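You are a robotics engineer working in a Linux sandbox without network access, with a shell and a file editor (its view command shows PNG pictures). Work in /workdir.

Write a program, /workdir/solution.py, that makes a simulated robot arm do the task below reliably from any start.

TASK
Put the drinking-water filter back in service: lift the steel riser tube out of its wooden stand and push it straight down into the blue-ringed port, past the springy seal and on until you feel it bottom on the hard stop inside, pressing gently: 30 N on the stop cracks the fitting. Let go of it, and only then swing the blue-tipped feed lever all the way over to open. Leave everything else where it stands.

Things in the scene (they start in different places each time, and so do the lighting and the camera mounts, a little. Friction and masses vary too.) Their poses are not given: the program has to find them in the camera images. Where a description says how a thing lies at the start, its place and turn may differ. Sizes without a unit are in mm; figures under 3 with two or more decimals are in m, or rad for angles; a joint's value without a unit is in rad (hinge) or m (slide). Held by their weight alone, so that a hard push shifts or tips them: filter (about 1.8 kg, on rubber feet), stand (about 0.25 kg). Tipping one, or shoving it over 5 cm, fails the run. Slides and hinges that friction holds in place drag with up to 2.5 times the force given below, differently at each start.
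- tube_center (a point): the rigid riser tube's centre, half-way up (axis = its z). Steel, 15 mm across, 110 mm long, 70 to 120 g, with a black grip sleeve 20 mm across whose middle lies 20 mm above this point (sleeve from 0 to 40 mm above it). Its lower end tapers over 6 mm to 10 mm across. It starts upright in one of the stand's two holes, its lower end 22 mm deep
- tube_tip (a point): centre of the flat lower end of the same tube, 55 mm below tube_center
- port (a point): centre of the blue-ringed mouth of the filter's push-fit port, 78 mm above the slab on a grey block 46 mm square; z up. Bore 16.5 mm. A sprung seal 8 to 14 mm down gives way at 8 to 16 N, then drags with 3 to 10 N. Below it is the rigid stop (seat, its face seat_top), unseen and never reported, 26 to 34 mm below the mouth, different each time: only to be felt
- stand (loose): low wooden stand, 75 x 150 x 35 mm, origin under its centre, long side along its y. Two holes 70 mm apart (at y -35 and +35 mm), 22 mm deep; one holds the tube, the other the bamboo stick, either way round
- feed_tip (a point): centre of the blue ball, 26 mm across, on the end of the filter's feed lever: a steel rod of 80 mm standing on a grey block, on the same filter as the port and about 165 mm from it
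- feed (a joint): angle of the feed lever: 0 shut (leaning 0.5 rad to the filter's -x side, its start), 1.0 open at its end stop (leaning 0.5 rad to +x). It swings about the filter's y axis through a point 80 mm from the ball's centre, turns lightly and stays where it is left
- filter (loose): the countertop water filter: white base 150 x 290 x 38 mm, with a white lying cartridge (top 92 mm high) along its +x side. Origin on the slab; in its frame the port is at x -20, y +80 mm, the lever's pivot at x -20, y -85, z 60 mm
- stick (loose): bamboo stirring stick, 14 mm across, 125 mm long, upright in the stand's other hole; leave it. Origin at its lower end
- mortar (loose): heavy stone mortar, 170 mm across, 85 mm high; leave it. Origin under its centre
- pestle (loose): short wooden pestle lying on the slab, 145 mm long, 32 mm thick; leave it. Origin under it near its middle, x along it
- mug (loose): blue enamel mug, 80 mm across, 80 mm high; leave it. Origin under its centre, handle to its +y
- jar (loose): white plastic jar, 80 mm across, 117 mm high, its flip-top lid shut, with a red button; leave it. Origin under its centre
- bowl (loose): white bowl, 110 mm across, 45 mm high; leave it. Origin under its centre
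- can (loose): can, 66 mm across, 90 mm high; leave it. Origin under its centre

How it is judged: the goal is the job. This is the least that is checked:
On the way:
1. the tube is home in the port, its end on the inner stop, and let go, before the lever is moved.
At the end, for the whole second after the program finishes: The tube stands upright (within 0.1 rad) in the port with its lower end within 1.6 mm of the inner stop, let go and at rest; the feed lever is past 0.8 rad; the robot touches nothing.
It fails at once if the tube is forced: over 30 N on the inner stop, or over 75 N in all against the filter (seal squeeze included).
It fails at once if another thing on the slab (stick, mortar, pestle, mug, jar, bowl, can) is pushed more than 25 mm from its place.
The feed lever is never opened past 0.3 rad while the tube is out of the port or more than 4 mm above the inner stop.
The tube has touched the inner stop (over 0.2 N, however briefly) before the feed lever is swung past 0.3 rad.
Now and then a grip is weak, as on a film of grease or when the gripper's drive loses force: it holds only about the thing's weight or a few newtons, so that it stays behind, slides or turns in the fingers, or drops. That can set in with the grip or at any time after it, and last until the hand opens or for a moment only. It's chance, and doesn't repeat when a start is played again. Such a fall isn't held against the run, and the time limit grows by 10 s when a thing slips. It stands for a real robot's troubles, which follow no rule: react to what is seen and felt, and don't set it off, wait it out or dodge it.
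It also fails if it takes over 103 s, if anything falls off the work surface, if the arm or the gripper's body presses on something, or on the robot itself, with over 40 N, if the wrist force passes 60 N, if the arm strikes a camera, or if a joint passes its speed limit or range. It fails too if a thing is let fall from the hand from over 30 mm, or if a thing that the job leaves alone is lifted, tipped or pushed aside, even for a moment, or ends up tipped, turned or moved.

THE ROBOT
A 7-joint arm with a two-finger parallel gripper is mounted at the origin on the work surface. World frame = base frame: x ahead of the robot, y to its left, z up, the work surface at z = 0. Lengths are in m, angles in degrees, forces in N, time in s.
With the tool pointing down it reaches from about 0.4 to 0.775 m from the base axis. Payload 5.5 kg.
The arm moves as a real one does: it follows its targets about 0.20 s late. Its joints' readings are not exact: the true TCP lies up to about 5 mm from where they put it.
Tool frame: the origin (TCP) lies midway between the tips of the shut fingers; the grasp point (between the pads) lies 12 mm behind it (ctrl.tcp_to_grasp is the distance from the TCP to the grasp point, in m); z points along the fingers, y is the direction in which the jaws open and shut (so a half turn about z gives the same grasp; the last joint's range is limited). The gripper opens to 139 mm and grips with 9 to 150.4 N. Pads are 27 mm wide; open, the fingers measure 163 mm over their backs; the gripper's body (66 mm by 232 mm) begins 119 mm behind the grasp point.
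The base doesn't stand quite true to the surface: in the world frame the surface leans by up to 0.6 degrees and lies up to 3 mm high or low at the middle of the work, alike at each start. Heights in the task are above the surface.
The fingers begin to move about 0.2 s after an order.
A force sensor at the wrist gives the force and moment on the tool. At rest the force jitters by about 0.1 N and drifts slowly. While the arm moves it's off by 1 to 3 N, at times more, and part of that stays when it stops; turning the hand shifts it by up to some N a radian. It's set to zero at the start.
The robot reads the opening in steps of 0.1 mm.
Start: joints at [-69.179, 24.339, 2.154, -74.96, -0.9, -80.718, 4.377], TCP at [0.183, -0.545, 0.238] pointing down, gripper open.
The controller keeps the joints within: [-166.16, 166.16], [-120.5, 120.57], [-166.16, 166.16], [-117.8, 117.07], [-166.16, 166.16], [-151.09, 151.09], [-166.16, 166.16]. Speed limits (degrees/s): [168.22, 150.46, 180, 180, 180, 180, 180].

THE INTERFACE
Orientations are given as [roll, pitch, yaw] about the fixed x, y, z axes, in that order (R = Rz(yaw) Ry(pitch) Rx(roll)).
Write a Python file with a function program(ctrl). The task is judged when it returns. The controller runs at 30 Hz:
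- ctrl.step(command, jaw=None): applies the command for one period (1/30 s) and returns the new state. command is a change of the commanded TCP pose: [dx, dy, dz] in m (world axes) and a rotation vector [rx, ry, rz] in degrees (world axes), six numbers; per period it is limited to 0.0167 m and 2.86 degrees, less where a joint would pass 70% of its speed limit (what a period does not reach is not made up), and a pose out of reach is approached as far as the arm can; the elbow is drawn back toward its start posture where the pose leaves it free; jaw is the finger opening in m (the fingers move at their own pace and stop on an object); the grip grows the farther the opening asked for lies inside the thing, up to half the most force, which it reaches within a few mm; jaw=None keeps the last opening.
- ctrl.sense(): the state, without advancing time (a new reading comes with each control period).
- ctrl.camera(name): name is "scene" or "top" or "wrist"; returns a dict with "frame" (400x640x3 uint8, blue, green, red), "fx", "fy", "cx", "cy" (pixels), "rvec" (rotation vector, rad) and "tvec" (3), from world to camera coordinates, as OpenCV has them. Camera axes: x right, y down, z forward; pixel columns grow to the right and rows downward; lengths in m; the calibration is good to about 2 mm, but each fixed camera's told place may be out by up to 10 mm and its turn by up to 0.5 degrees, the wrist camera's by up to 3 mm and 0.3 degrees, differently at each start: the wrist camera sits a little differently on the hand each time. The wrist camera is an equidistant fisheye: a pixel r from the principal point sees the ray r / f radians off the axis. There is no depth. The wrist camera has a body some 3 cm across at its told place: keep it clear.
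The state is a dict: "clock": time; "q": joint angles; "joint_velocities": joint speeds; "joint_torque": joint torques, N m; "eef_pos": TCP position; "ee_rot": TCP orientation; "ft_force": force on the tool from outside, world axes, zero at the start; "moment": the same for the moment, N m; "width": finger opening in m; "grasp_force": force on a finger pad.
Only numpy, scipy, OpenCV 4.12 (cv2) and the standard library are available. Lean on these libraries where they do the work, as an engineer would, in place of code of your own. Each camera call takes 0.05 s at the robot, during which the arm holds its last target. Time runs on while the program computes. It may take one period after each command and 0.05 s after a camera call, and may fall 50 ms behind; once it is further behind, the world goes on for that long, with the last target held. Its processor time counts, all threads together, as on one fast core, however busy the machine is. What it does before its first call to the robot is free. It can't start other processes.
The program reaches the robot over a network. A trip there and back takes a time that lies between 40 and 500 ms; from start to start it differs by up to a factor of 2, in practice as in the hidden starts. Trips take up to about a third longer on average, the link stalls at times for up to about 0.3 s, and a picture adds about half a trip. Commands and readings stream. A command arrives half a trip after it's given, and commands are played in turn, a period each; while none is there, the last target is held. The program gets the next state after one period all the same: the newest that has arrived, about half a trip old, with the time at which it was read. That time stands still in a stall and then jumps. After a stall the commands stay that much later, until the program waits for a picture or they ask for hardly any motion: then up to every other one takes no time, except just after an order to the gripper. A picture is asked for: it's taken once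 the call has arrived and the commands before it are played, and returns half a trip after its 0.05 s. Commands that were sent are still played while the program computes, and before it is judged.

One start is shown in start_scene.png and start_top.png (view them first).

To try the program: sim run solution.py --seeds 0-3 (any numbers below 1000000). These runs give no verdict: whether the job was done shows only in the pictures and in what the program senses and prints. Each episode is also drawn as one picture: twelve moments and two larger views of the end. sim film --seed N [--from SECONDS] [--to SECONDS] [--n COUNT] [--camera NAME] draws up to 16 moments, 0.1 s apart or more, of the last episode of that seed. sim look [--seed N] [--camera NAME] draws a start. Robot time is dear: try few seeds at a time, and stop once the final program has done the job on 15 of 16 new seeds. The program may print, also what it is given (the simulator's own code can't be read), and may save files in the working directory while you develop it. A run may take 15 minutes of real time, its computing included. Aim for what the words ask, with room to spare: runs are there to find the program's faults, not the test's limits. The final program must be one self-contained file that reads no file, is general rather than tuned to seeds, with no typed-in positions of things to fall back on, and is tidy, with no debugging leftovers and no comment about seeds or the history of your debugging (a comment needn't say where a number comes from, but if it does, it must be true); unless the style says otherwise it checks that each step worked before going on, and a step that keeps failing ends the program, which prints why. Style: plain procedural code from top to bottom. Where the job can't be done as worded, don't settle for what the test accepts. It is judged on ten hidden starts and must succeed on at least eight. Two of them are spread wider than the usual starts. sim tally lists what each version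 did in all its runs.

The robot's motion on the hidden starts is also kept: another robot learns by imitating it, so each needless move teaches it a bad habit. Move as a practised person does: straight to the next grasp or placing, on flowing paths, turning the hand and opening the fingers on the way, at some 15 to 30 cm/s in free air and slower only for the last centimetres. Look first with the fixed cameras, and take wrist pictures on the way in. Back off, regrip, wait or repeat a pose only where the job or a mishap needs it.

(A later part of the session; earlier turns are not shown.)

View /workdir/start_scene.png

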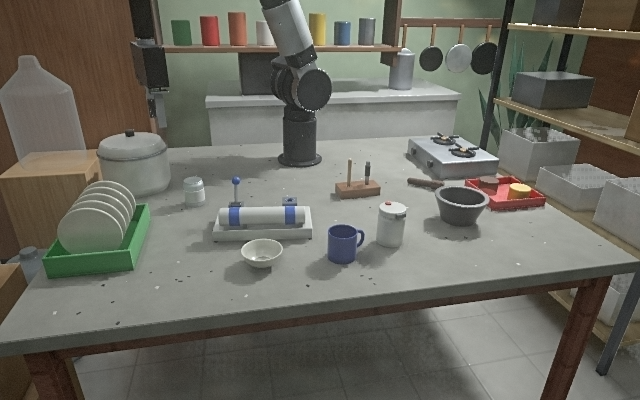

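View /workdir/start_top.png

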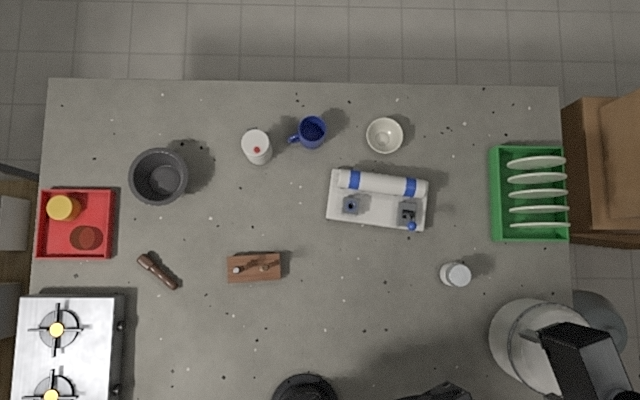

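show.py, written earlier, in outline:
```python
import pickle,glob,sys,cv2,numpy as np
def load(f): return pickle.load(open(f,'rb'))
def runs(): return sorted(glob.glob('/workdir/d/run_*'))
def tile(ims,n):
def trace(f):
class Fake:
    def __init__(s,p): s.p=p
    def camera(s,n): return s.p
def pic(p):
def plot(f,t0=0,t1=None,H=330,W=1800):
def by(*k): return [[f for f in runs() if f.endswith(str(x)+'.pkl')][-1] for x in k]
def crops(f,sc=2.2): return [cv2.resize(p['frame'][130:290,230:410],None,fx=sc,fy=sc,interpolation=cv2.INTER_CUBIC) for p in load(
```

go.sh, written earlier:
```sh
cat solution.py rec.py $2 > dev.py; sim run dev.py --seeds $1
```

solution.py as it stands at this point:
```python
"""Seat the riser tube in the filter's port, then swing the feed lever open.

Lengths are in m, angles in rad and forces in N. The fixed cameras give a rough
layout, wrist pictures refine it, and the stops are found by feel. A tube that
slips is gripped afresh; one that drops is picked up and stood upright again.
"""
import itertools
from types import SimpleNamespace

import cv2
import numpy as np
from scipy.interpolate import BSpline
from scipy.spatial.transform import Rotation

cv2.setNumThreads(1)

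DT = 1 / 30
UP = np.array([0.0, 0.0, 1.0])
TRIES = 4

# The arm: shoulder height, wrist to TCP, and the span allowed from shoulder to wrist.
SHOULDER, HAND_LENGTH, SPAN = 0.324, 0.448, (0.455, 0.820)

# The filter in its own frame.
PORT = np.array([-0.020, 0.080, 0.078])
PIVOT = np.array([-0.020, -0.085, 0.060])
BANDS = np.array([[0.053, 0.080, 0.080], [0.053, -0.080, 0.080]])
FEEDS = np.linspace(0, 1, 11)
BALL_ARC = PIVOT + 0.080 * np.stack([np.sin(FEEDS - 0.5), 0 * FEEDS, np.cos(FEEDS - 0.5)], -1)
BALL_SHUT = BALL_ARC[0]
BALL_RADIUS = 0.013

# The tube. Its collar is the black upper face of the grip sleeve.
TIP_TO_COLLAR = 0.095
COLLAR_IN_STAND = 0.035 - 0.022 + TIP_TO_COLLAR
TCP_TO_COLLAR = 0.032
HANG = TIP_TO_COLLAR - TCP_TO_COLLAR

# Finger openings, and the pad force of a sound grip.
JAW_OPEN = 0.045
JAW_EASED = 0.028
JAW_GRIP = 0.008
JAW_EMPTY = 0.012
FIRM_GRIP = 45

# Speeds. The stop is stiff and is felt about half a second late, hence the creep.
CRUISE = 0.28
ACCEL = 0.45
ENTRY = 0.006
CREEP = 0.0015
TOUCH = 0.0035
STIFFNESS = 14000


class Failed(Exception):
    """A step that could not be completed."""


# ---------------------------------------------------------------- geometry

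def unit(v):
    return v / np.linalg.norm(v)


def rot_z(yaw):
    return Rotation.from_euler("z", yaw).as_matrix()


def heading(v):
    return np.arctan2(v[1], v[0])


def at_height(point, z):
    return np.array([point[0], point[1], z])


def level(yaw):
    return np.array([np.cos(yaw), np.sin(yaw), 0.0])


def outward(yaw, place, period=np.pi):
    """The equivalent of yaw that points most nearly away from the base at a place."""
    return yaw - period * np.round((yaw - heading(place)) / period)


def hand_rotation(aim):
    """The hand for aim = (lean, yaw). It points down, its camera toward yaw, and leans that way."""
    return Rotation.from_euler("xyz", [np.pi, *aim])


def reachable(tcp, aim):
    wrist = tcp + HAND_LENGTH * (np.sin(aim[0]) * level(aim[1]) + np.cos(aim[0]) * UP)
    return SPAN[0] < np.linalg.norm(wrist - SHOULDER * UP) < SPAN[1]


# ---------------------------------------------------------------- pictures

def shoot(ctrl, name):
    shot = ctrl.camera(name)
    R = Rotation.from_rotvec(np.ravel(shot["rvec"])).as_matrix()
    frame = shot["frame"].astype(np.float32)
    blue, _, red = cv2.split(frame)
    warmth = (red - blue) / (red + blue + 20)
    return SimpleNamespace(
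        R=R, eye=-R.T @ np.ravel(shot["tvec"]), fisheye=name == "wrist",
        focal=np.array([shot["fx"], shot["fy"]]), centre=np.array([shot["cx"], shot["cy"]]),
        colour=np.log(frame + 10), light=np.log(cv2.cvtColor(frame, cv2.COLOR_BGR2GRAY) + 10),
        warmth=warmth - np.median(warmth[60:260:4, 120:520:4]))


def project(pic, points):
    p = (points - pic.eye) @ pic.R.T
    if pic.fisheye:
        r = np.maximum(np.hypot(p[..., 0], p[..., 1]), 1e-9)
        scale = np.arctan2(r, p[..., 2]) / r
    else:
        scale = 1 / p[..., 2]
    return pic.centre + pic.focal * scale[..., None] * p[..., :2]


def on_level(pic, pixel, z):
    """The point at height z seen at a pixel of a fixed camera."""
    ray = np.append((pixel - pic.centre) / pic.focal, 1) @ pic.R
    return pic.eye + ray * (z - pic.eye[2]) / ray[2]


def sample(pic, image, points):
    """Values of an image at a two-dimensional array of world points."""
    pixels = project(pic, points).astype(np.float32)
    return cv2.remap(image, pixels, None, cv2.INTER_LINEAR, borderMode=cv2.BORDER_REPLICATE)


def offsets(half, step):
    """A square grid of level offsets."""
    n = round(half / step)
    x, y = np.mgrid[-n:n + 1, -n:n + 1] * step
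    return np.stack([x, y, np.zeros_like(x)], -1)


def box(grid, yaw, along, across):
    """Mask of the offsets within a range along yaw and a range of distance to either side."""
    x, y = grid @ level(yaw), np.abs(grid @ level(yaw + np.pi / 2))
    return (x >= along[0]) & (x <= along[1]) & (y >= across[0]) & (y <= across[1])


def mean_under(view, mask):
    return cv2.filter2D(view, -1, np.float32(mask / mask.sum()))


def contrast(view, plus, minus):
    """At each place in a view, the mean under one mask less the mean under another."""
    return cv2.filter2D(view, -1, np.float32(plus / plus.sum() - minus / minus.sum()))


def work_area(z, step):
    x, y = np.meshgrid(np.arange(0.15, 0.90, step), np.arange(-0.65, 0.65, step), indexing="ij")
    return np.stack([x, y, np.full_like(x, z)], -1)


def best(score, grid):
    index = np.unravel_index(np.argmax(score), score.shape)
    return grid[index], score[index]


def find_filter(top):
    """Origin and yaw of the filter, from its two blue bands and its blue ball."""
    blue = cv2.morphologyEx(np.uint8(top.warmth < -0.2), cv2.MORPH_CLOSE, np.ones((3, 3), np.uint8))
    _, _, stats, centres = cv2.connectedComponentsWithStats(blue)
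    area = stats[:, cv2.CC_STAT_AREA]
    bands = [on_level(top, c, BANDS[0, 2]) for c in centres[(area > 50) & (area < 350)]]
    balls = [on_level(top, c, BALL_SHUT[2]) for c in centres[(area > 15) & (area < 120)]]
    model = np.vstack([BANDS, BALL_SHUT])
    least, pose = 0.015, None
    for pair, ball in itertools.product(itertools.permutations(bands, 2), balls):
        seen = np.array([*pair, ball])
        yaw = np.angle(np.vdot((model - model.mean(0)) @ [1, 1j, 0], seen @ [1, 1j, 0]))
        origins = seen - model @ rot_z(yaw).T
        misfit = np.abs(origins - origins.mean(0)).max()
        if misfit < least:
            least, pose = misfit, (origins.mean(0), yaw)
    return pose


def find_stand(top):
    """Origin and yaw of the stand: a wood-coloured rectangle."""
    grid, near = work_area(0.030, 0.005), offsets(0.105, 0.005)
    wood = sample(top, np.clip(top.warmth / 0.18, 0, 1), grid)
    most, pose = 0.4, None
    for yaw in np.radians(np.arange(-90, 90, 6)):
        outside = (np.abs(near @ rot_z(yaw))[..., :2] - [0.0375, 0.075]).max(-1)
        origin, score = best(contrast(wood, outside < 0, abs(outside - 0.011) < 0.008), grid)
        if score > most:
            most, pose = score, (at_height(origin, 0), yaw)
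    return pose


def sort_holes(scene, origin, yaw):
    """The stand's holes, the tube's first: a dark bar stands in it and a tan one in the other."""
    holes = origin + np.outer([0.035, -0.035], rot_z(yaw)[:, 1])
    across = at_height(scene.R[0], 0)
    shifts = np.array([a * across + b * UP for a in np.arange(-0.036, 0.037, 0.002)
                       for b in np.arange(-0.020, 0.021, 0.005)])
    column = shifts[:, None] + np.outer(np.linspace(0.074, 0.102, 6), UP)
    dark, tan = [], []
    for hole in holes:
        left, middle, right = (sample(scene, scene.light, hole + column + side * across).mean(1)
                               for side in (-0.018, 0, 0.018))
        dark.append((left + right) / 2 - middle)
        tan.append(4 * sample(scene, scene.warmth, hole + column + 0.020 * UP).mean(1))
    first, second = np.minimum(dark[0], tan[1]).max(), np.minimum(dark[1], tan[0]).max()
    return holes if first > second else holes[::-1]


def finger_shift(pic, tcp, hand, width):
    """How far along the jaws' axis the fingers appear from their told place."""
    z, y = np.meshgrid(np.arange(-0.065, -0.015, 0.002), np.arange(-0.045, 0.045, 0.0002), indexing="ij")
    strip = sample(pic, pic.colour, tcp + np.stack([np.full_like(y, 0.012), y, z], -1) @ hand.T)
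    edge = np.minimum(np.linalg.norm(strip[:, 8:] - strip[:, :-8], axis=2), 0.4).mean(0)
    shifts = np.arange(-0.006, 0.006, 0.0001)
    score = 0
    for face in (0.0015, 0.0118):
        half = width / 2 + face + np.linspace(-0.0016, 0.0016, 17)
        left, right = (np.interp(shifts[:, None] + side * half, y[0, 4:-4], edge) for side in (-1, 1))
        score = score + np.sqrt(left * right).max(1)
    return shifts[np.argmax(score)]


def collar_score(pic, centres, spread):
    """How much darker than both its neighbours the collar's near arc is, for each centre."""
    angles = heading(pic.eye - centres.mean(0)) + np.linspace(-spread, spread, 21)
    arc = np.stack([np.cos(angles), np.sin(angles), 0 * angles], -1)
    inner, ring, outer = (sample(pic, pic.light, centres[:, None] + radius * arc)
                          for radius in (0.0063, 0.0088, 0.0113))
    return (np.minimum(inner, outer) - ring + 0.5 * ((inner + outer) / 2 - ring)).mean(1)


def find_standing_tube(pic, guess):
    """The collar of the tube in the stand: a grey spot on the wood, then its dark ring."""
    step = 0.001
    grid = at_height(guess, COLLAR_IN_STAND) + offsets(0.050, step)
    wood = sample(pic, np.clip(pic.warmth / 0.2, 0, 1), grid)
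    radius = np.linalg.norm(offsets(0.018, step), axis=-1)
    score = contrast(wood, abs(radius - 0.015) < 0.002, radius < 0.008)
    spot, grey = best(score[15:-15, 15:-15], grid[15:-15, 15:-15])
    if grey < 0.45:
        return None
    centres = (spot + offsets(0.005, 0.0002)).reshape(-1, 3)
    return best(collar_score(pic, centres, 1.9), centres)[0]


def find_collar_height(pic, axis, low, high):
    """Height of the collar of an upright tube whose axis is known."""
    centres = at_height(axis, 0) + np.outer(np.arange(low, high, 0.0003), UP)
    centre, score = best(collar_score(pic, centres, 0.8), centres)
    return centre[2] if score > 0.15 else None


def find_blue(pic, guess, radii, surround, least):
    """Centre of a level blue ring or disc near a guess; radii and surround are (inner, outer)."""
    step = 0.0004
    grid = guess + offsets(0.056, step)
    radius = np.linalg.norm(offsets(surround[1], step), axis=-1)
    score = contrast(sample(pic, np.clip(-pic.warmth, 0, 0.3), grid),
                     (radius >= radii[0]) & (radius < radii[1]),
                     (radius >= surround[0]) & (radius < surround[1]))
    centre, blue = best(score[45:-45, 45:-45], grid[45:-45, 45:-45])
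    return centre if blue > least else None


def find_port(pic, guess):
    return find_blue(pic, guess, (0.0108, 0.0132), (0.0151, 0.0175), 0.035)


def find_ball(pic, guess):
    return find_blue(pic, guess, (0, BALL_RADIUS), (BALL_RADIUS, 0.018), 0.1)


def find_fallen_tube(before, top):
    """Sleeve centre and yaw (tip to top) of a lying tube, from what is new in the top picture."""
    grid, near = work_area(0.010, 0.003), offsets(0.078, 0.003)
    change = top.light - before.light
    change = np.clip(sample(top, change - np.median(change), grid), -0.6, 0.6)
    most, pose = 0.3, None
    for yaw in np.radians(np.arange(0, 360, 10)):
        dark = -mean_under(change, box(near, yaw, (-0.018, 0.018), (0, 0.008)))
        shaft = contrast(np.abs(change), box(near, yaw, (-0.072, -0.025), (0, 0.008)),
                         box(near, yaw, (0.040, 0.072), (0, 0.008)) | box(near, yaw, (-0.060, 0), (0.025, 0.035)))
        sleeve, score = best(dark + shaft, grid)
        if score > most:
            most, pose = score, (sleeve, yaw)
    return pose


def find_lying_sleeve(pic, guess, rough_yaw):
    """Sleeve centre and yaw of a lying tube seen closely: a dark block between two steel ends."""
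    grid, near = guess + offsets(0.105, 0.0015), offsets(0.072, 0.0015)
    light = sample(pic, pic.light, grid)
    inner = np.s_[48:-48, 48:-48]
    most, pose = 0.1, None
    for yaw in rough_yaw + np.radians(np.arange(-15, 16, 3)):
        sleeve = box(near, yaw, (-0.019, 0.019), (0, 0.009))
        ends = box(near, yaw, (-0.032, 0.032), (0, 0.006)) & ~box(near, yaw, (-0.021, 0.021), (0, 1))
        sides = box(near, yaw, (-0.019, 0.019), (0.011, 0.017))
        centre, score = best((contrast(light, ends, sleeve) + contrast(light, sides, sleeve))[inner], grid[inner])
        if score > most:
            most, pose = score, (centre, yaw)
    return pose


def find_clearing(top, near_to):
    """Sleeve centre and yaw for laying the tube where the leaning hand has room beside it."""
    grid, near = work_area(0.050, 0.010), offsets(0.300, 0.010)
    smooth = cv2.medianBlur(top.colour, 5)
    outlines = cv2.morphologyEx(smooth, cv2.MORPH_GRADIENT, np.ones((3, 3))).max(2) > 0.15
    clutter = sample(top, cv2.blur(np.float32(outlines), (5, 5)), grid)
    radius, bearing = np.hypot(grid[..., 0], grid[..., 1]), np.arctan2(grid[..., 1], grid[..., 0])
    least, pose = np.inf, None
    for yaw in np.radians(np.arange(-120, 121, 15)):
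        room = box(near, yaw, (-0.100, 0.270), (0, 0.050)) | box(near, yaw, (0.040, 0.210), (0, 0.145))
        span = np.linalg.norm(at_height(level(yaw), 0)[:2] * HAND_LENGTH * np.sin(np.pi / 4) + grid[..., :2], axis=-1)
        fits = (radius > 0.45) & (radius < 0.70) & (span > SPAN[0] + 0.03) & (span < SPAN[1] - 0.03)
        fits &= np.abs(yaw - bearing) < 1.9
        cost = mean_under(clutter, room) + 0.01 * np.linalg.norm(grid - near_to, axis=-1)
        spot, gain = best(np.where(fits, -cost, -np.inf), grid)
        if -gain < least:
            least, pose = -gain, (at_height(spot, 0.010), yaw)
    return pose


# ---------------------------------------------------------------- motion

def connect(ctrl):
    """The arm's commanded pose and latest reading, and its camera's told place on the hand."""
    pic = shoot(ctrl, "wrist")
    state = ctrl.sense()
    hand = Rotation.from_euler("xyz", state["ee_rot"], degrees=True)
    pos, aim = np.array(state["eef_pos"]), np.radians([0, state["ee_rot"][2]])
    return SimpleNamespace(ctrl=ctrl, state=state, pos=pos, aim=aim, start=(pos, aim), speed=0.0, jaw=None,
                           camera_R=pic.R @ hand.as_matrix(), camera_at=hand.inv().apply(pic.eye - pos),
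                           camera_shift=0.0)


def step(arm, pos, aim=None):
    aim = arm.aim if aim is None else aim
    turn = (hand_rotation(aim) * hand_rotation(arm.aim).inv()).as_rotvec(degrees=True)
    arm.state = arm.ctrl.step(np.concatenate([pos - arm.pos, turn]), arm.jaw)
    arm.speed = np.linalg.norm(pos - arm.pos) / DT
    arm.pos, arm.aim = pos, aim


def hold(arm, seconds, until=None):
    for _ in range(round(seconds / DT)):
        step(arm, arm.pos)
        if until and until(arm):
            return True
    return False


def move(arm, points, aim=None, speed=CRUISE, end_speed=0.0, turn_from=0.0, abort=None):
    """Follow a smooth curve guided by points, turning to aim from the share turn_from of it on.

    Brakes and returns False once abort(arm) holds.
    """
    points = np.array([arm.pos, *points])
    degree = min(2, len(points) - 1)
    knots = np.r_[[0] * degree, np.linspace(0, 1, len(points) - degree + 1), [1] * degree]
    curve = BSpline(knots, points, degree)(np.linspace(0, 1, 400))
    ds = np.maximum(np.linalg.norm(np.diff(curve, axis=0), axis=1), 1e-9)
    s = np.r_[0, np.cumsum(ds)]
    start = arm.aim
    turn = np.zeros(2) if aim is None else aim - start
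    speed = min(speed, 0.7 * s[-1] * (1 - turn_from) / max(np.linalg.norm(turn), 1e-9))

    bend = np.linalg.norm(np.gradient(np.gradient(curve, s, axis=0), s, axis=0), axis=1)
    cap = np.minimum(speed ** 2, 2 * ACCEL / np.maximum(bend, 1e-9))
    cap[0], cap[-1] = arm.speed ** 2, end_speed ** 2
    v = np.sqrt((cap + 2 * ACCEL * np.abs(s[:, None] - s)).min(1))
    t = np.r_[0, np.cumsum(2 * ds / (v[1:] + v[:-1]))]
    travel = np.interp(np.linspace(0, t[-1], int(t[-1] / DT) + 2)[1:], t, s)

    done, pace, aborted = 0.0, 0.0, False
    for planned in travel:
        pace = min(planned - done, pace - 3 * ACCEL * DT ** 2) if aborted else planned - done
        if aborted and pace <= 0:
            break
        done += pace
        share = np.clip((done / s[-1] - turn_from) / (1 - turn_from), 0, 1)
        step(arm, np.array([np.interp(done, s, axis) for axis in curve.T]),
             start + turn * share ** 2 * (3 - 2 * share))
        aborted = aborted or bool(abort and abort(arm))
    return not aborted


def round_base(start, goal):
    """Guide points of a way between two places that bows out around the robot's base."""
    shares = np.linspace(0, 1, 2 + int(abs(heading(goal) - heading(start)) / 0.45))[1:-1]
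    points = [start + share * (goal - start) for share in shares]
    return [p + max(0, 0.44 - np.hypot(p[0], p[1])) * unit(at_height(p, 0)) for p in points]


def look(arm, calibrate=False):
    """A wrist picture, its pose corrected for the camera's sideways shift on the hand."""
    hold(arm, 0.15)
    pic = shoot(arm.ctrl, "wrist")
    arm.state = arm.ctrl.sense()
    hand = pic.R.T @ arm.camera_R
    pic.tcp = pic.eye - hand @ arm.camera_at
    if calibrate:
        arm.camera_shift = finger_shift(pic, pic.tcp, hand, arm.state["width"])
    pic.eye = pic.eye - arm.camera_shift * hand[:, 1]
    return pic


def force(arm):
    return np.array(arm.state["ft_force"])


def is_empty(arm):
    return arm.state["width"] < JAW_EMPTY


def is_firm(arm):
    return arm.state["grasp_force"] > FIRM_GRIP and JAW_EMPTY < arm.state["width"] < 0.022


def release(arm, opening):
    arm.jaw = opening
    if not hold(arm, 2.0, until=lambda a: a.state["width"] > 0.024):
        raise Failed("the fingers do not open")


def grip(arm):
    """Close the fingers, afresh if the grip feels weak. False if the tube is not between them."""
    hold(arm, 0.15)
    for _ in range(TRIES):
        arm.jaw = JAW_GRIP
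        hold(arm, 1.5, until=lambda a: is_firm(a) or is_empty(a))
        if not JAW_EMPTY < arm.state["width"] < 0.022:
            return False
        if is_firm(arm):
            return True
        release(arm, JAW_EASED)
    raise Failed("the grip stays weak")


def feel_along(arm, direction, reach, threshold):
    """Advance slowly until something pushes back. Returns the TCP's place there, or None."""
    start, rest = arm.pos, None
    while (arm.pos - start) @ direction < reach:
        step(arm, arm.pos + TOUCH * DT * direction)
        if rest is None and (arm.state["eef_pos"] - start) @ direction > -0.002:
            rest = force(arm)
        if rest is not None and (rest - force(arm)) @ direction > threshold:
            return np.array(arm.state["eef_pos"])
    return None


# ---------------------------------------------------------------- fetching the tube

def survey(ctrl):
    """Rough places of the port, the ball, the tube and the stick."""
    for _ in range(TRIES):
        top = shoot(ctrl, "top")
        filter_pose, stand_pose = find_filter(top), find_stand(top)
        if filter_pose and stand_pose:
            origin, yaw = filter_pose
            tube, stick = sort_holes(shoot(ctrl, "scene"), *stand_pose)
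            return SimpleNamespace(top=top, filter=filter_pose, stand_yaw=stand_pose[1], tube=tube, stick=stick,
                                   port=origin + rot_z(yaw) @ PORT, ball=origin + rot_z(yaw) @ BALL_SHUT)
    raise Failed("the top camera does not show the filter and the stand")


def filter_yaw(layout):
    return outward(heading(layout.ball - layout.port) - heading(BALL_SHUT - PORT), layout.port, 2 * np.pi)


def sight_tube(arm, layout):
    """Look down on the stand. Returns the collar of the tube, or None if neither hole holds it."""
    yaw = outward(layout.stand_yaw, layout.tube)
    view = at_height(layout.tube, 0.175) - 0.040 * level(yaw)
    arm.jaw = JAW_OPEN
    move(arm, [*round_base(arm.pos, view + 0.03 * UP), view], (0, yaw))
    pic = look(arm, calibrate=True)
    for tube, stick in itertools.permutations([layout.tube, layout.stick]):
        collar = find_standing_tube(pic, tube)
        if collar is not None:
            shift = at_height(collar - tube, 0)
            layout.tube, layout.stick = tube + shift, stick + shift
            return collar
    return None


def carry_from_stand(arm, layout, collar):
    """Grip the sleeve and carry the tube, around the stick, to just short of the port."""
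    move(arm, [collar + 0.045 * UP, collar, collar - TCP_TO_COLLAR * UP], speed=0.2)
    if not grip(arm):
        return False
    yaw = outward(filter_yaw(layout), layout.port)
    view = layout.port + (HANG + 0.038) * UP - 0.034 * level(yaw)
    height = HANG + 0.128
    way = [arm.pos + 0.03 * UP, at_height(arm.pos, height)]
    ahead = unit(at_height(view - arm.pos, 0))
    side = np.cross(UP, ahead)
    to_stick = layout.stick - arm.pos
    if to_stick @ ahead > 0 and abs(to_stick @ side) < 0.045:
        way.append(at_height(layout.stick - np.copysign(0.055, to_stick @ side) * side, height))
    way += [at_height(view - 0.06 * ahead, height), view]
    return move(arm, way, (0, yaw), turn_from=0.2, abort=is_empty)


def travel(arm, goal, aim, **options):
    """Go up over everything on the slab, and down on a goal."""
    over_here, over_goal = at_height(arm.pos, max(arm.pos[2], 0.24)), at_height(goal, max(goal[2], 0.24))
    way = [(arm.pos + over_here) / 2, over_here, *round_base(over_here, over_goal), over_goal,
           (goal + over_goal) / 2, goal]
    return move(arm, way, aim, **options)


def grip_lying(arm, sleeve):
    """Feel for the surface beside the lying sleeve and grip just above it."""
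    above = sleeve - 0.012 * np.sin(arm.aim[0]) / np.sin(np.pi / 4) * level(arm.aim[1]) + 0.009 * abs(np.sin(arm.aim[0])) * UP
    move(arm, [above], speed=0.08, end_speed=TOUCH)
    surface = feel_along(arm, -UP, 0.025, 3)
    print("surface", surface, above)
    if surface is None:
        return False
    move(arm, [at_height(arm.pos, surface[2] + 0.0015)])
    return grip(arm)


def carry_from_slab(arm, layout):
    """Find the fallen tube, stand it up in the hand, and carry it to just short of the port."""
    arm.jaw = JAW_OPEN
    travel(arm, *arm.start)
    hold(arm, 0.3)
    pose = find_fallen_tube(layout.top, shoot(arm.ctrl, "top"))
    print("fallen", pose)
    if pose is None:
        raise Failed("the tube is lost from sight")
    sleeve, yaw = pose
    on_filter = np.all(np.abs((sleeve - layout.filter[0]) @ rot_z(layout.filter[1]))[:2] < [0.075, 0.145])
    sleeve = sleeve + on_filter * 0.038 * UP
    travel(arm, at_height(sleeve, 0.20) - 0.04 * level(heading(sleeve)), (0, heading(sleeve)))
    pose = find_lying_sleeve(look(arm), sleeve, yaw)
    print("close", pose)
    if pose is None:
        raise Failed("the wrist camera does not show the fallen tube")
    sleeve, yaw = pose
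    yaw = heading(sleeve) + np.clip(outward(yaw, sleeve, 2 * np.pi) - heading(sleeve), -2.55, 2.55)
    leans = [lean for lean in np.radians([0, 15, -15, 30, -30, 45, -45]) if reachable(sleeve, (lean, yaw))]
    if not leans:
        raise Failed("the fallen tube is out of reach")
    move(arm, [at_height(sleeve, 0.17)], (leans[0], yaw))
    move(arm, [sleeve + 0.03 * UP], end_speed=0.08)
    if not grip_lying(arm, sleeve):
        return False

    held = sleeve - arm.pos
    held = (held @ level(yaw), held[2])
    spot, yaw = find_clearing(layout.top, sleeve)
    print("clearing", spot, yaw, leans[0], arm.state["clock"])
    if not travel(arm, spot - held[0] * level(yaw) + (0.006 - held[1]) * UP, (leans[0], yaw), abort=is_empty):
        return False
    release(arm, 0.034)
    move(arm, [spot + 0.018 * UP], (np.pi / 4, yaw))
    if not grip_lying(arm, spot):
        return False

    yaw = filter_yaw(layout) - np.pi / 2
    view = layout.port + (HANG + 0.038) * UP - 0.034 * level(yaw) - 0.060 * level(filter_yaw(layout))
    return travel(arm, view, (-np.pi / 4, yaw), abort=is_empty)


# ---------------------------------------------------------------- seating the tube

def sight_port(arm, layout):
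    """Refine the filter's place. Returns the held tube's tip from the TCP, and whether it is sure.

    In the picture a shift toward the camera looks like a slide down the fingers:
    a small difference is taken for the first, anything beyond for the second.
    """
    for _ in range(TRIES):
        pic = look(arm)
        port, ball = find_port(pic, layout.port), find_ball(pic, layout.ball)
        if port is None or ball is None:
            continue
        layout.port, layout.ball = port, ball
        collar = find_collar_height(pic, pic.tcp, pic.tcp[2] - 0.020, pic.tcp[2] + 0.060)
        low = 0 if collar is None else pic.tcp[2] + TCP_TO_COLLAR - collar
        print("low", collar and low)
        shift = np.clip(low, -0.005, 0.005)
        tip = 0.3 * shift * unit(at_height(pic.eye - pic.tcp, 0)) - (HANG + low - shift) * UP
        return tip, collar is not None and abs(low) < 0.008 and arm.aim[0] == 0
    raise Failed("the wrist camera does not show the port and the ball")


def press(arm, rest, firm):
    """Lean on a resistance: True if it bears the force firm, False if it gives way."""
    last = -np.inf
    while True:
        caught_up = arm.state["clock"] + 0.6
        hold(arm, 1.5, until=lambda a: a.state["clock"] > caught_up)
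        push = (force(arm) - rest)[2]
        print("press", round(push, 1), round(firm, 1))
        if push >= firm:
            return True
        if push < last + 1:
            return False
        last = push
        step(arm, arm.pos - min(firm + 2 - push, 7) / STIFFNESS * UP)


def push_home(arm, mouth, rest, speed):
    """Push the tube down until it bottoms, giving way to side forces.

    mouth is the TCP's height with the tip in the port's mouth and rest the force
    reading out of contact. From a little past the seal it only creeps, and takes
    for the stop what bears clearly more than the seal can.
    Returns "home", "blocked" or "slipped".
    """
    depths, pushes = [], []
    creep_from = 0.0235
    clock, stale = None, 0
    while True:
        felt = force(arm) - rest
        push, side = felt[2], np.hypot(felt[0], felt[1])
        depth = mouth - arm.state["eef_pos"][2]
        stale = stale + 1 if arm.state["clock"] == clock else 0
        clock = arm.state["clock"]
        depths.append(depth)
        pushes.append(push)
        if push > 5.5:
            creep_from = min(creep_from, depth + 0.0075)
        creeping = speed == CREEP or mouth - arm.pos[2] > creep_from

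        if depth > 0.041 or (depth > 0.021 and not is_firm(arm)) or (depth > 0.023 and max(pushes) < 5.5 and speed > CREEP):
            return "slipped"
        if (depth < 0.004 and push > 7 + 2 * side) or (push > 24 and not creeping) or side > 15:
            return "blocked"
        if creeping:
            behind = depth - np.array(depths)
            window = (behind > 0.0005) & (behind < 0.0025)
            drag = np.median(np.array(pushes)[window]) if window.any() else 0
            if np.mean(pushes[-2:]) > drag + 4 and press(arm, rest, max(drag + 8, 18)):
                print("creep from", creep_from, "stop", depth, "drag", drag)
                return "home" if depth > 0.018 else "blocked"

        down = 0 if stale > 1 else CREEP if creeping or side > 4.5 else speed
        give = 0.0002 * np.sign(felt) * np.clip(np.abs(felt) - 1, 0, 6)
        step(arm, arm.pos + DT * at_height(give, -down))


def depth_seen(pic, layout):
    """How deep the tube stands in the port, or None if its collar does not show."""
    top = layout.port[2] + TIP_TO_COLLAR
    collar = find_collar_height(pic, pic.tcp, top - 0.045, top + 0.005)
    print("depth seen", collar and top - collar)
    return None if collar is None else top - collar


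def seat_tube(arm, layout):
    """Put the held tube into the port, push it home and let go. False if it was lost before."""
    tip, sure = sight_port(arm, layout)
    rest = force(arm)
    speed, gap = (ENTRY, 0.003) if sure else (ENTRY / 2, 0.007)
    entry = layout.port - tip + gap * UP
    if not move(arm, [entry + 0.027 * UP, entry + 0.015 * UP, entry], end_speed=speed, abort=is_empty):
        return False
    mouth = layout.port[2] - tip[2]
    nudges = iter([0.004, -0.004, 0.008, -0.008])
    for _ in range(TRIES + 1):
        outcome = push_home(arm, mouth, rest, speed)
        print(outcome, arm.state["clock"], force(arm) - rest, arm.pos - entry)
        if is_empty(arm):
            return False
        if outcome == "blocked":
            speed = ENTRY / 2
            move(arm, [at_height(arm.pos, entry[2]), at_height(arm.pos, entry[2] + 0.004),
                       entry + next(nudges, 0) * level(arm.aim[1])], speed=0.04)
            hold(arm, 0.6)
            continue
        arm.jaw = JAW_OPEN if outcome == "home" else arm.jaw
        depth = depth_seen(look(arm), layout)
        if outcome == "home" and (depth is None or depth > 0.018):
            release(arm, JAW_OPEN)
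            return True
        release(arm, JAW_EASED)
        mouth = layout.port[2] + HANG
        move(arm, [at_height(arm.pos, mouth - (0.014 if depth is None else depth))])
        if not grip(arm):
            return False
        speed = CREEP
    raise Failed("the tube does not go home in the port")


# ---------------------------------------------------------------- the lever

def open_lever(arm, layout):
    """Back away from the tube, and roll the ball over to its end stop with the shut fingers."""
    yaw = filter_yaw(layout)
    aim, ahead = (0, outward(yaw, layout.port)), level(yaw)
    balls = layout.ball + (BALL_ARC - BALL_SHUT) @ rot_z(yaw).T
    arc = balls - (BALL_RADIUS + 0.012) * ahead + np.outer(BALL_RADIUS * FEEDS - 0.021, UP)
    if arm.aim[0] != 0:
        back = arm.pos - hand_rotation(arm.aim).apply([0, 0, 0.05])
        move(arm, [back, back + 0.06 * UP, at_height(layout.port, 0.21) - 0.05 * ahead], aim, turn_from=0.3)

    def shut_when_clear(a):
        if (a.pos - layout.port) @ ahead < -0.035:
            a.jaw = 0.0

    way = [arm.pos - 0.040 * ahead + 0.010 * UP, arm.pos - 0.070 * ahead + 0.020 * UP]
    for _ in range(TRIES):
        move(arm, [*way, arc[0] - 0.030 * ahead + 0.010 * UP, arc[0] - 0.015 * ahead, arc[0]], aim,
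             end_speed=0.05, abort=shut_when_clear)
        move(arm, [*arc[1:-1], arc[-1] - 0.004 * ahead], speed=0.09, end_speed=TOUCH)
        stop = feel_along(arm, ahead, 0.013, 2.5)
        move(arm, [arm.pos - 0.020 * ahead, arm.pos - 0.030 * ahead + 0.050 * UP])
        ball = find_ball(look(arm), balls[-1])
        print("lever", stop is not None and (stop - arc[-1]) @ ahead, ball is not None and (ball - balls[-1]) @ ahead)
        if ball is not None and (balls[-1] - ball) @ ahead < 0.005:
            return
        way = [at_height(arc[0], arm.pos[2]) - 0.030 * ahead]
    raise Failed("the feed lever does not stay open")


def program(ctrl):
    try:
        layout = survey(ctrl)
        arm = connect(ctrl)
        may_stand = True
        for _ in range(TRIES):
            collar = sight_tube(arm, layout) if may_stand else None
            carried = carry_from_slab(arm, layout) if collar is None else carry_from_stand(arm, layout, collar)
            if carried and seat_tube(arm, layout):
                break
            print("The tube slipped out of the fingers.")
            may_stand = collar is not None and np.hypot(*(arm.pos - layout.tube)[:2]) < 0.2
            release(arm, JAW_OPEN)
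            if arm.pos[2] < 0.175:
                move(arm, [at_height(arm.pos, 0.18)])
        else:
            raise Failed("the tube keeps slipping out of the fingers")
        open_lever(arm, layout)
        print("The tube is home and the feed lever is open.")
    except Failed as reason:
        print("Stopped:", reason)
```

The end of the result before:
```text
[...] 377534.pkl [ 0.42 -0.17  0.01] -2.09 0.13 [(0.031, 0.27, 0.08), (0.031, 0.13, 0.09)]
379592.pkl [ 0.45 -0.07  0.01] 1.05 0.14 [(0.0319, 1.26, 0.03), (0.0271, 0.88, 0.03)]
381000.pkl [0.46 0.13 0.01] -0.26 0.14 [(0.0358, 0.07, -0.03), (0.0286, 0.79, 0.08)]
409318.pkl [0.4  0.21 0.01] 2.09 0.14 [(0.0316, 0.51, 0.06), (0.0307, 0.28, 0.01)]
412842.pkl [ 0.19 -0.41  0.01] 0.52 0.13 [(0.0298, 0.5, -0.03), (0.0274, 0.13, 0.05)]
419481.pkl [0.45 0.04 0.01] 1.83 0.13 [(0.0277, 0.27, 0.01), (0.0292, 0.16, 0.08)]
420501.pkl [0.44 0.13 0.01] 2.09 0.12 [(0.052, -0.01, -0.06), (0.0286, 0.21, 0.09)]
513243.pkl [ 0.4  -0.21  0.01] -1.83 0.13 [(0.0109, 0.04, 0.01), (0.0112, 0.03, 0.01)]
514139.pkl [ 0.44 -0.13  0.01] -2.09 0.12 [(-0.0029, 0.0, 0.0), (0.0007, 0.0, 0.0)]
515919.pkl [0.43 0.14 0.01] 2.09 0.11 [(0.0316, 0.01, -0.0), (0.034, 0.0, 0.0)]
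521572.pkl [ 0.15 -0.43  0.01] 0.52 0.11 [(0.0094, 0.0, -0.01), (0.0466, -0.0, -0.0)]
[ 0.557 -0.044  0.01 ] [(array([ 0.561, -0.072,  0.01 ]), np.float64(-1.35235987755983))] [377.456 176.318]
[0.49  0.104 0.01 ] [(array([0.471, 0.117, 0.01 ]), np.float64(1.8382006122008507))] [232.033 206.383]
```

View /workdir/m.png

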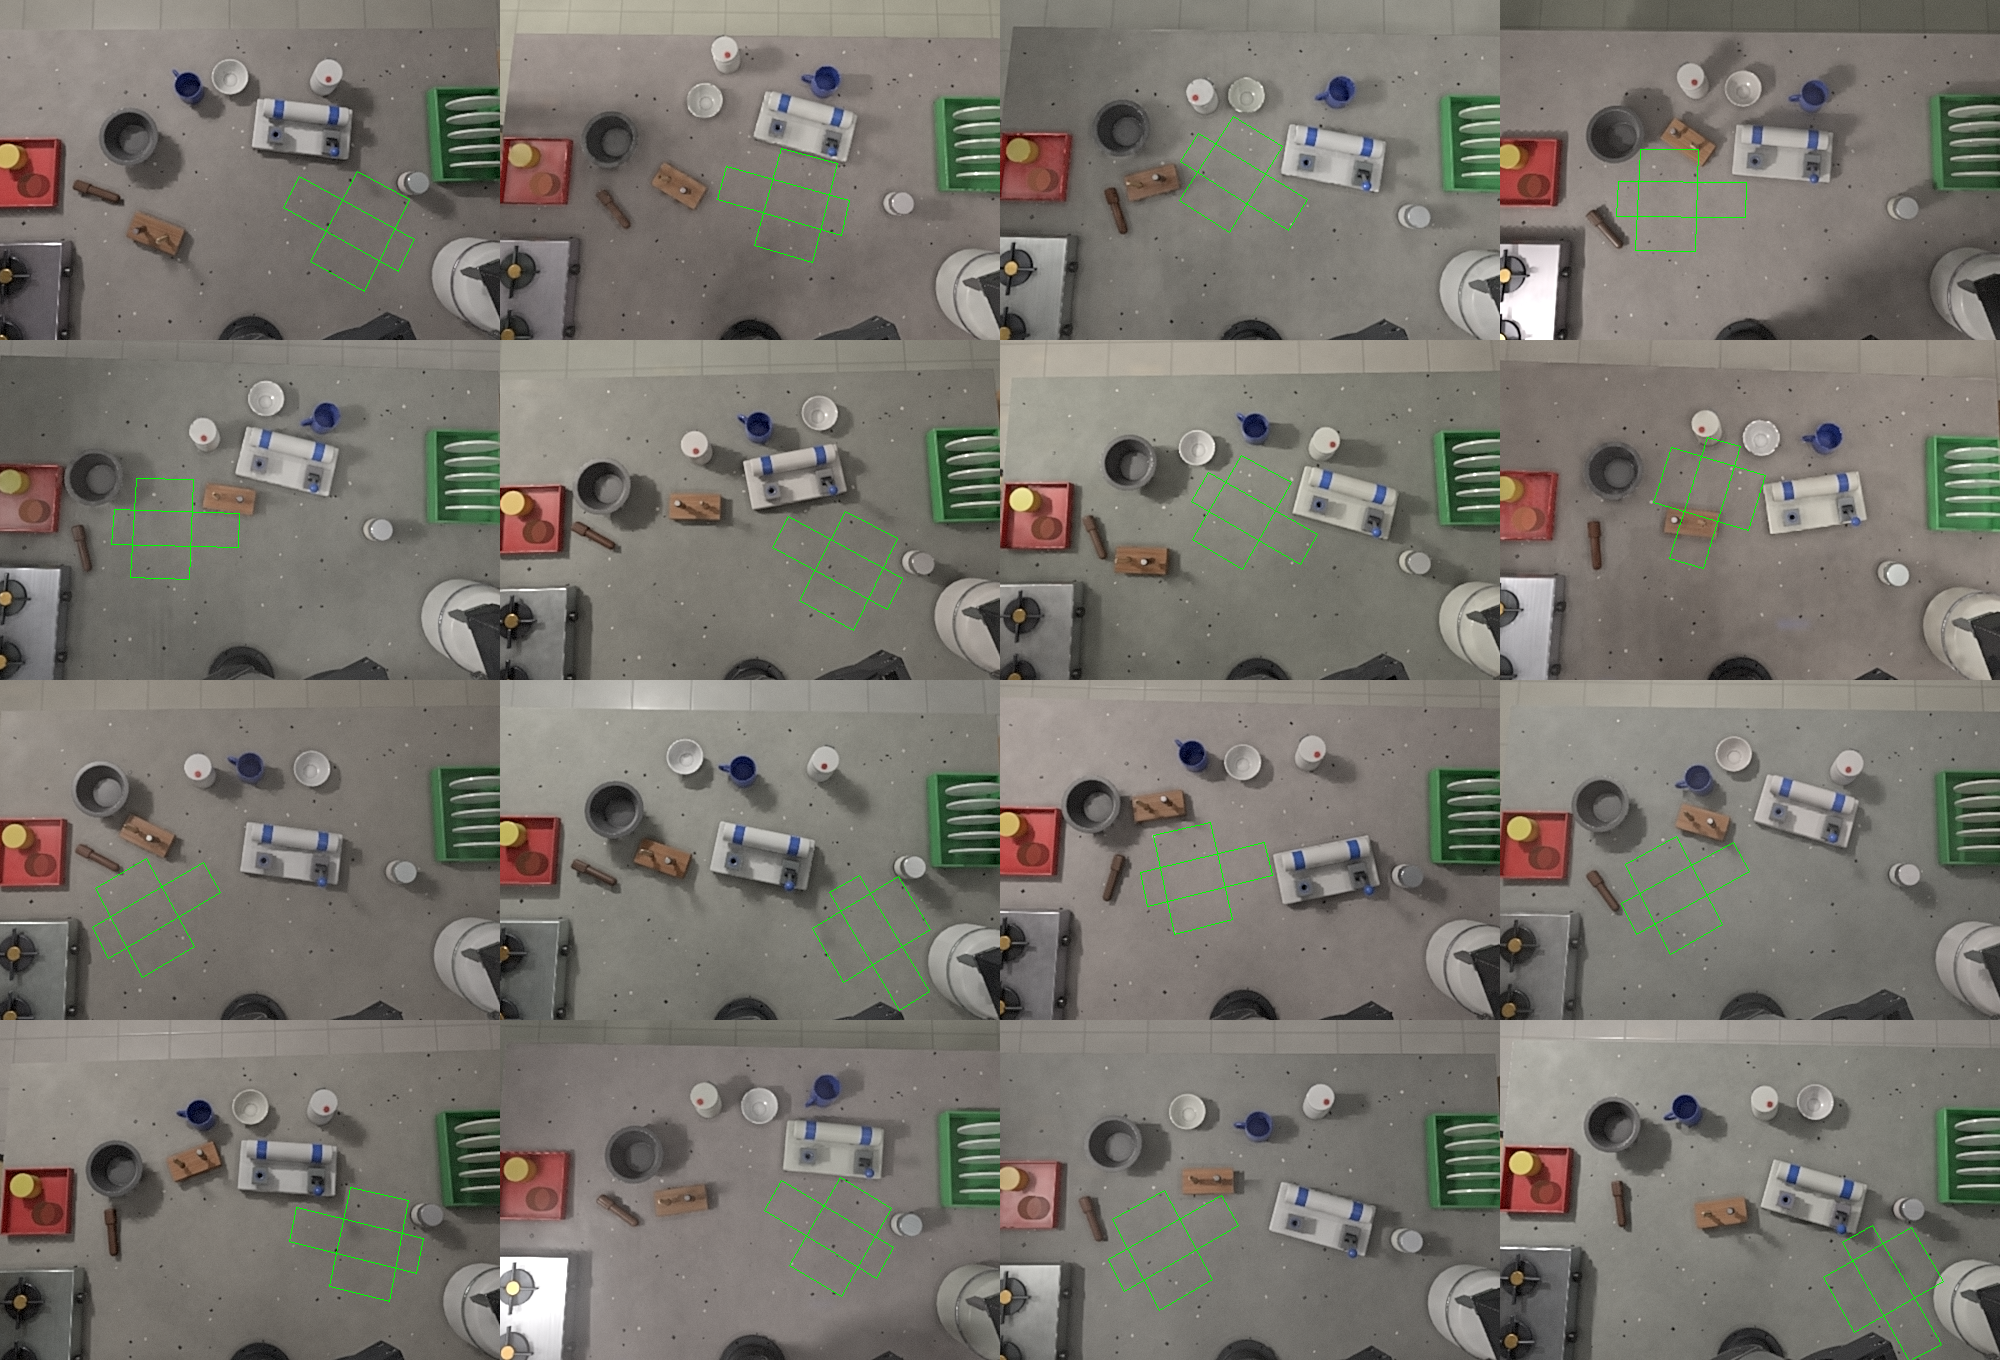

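```bash
cd /workdir; cat > ed.py <<'E'
s=open('solution.py').read()
def rep(a,b):
    global s
    assert s.count(a)==1,a
    s=s.replace(a,b)
def between(a,b,new):
    global s
    i=s.index(a);j=s.index(b,i) if b else len(s)
    s=s[:i]+new+s[j:]
def save(): open('solution.py','w').write(s)
E
python3 - <<'E'
from ed import *
rep("cv2.blur(np.float32(outlines), (5, 5))","cv2.blur(np.float32(outlines | (np.abs(top.warmth) > 0.12)), (5, 5))")
rep("fits &= np.abs(yaw - bearing) < 1.9","fits &= (np.abs(yaw - bearing) < 1.9) & (np.abs(bearing) < 0.9)")
rep("at_height(level(yaw), 0)[:2] *","level(yaw)[:2] *")
rep("""    centres = at_height(axis, 0) + np.outer(np.arange(low, high, 0.0003), UP)
""","""    across = np.outer(np.linspace(-0.002, 0.002, 9), level(heading(pic.eye - axis) + np.pi / 2))
    centres = (at_height(axis, 0) + across[:, None] + np.outer(np.arange(low, high, 0.0003), UP)).reshape(-1, 3)
""")
save()
E
python3 -c "
from show import *
import solution as S, time
for f in runs()[4:]:
    P=load(f)['pics'];W=[p for p in P if p['name']=='wrist'];out=[]
    for p in W[2:4]:
        q=pic(p);tcp=p['state']['eef_pos'];C=S.at_height(tcp,0)+np.outer(np.arange(tcp[2]-.02,tcp[2]+.06,.0003),S.UP)
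        a=S.level(S.heading(q.eye-tcp)+np.pi/2);sc=np.max([S.collar_score(q,C+a*d,.8) for d in np.linspace(-.003,.003,13)],0);k=sc.argmax();sc2=sc.copy();sc2[max(k-25,0):k+25]=-9
        out.append((round(float(C[k,2]-tcp[2]),4),round(float(sc[k]),2),round(float(sc2.max()),2)))
    print(f[-10:],out)
"; sed -i 's/^LO,HI=.*/LO,HI=22,50/' inj.py; sh go.sh 17 inj.py;  sh go.sh 19 inj.py
```

```text
014612.pkl [(0.0304, 0.86, 0.1), (0.028, 0.83, 0.09)]
024000.pkl [(0.0328, 0.82, 0.22), (0.0265, 0.72, 0.09)]
028696.pkl [(0.0208, 1.12, 0.22), (0.0172, 1.08, 0.12)]
035128.pkl [(0.0292, 1.19, 0.18), (0.0424, 1.27, 0.26)]
373700.pkl [(0.0325, 1.08, 0.23), (0.0271, 0.95, 0.09)]
377534.pkl [(0.031, 0.29, 0.14), (0.0304, 0.23, 0.14)]
379592.pkl [(0.0319, 1.26, 0.19), (0.0265, 1.21, 0.08)]
381000.pkl [(0.0277, 0.9, 0.13), (0.0286, 0.93, 0.11)]
409318.pkl [(0.031, 0.57, 0.1), (0.031, 0.48, 0.13)]
412842.pkl [(0.0298, 0.5, 0.05), (0.028, 0.32, 0.12)]
419481.pkl [(0.0277, 0.27, 0.08), (0.0295, 0.21, 0.08)]
420501.pkl [(0.0316, 0.38, 0.1), (0.0289, 0.39, 0.09)]
513243.pkl [(0.0148, 0.08, 0.04), (0.0148, 0.08, 0.02)]
514139.pkl [(-0.0026, 0.01, 0.01), (0.058, 0.01, 0.01)]
515919.pkl [(0.0076, 0.01, 0.01), (0.0361, 0.01, 0.01)]
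521572.pkl [(0.0325, 0.03, 0.02), (0.0334, 0.01, 0.0)]
seed 17: ran (37.56 s, 0.33 s of it while the program computed)
  peaks (forces smoothed over 0.04 s; joint_speed as a share of its limit): {'wrist_N': 19.64, 'joint_speed': 0.17}
  printed:
    drop at 30
    The tube slipped out of the fingers.
    low 0.00040000000000089964
    press 20.5 18
    creep from 0.021219052156108108 stop 0.03032504049743283 drag 9.110524947181288
    home 29.1583 [-2.84337108  2.70293088 20.50201421] [-0.00044426  0.00082065 -0.0352    ]
    depth seen 0.030900000000000233
    lever 0.00015440218777351992 0.0019131949417812196
    The tube is home and the feed lever is open.
    /workdir/d/run_1799219831482.pkl
seed 17 drawn, picture: /workdir/pics/film_23_17.png
1 run
seed 19: ran (18.64 s, 1.73 s of it while the program computed)
  peaks (forces smoothed over 0.04 s; joint_speed as a share of its limit): {'wrist_N': 6.66, 'joint_speed': 0.2}
  printed:
    drop at 42
    low 0.006400000000000794
    The tube slipped out of the fingers.
    fallen (array([ 0.15 , -0.392,  0.01 ]), np.float64(4.71238898038469))
    close None
    Stopped: the wrist camera does not show the fallen tube
    /workdir/d/run_1799219863013.pkl
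seed 19 drawn, picture: /workdir/pics/film_24_19.png
1 run
```

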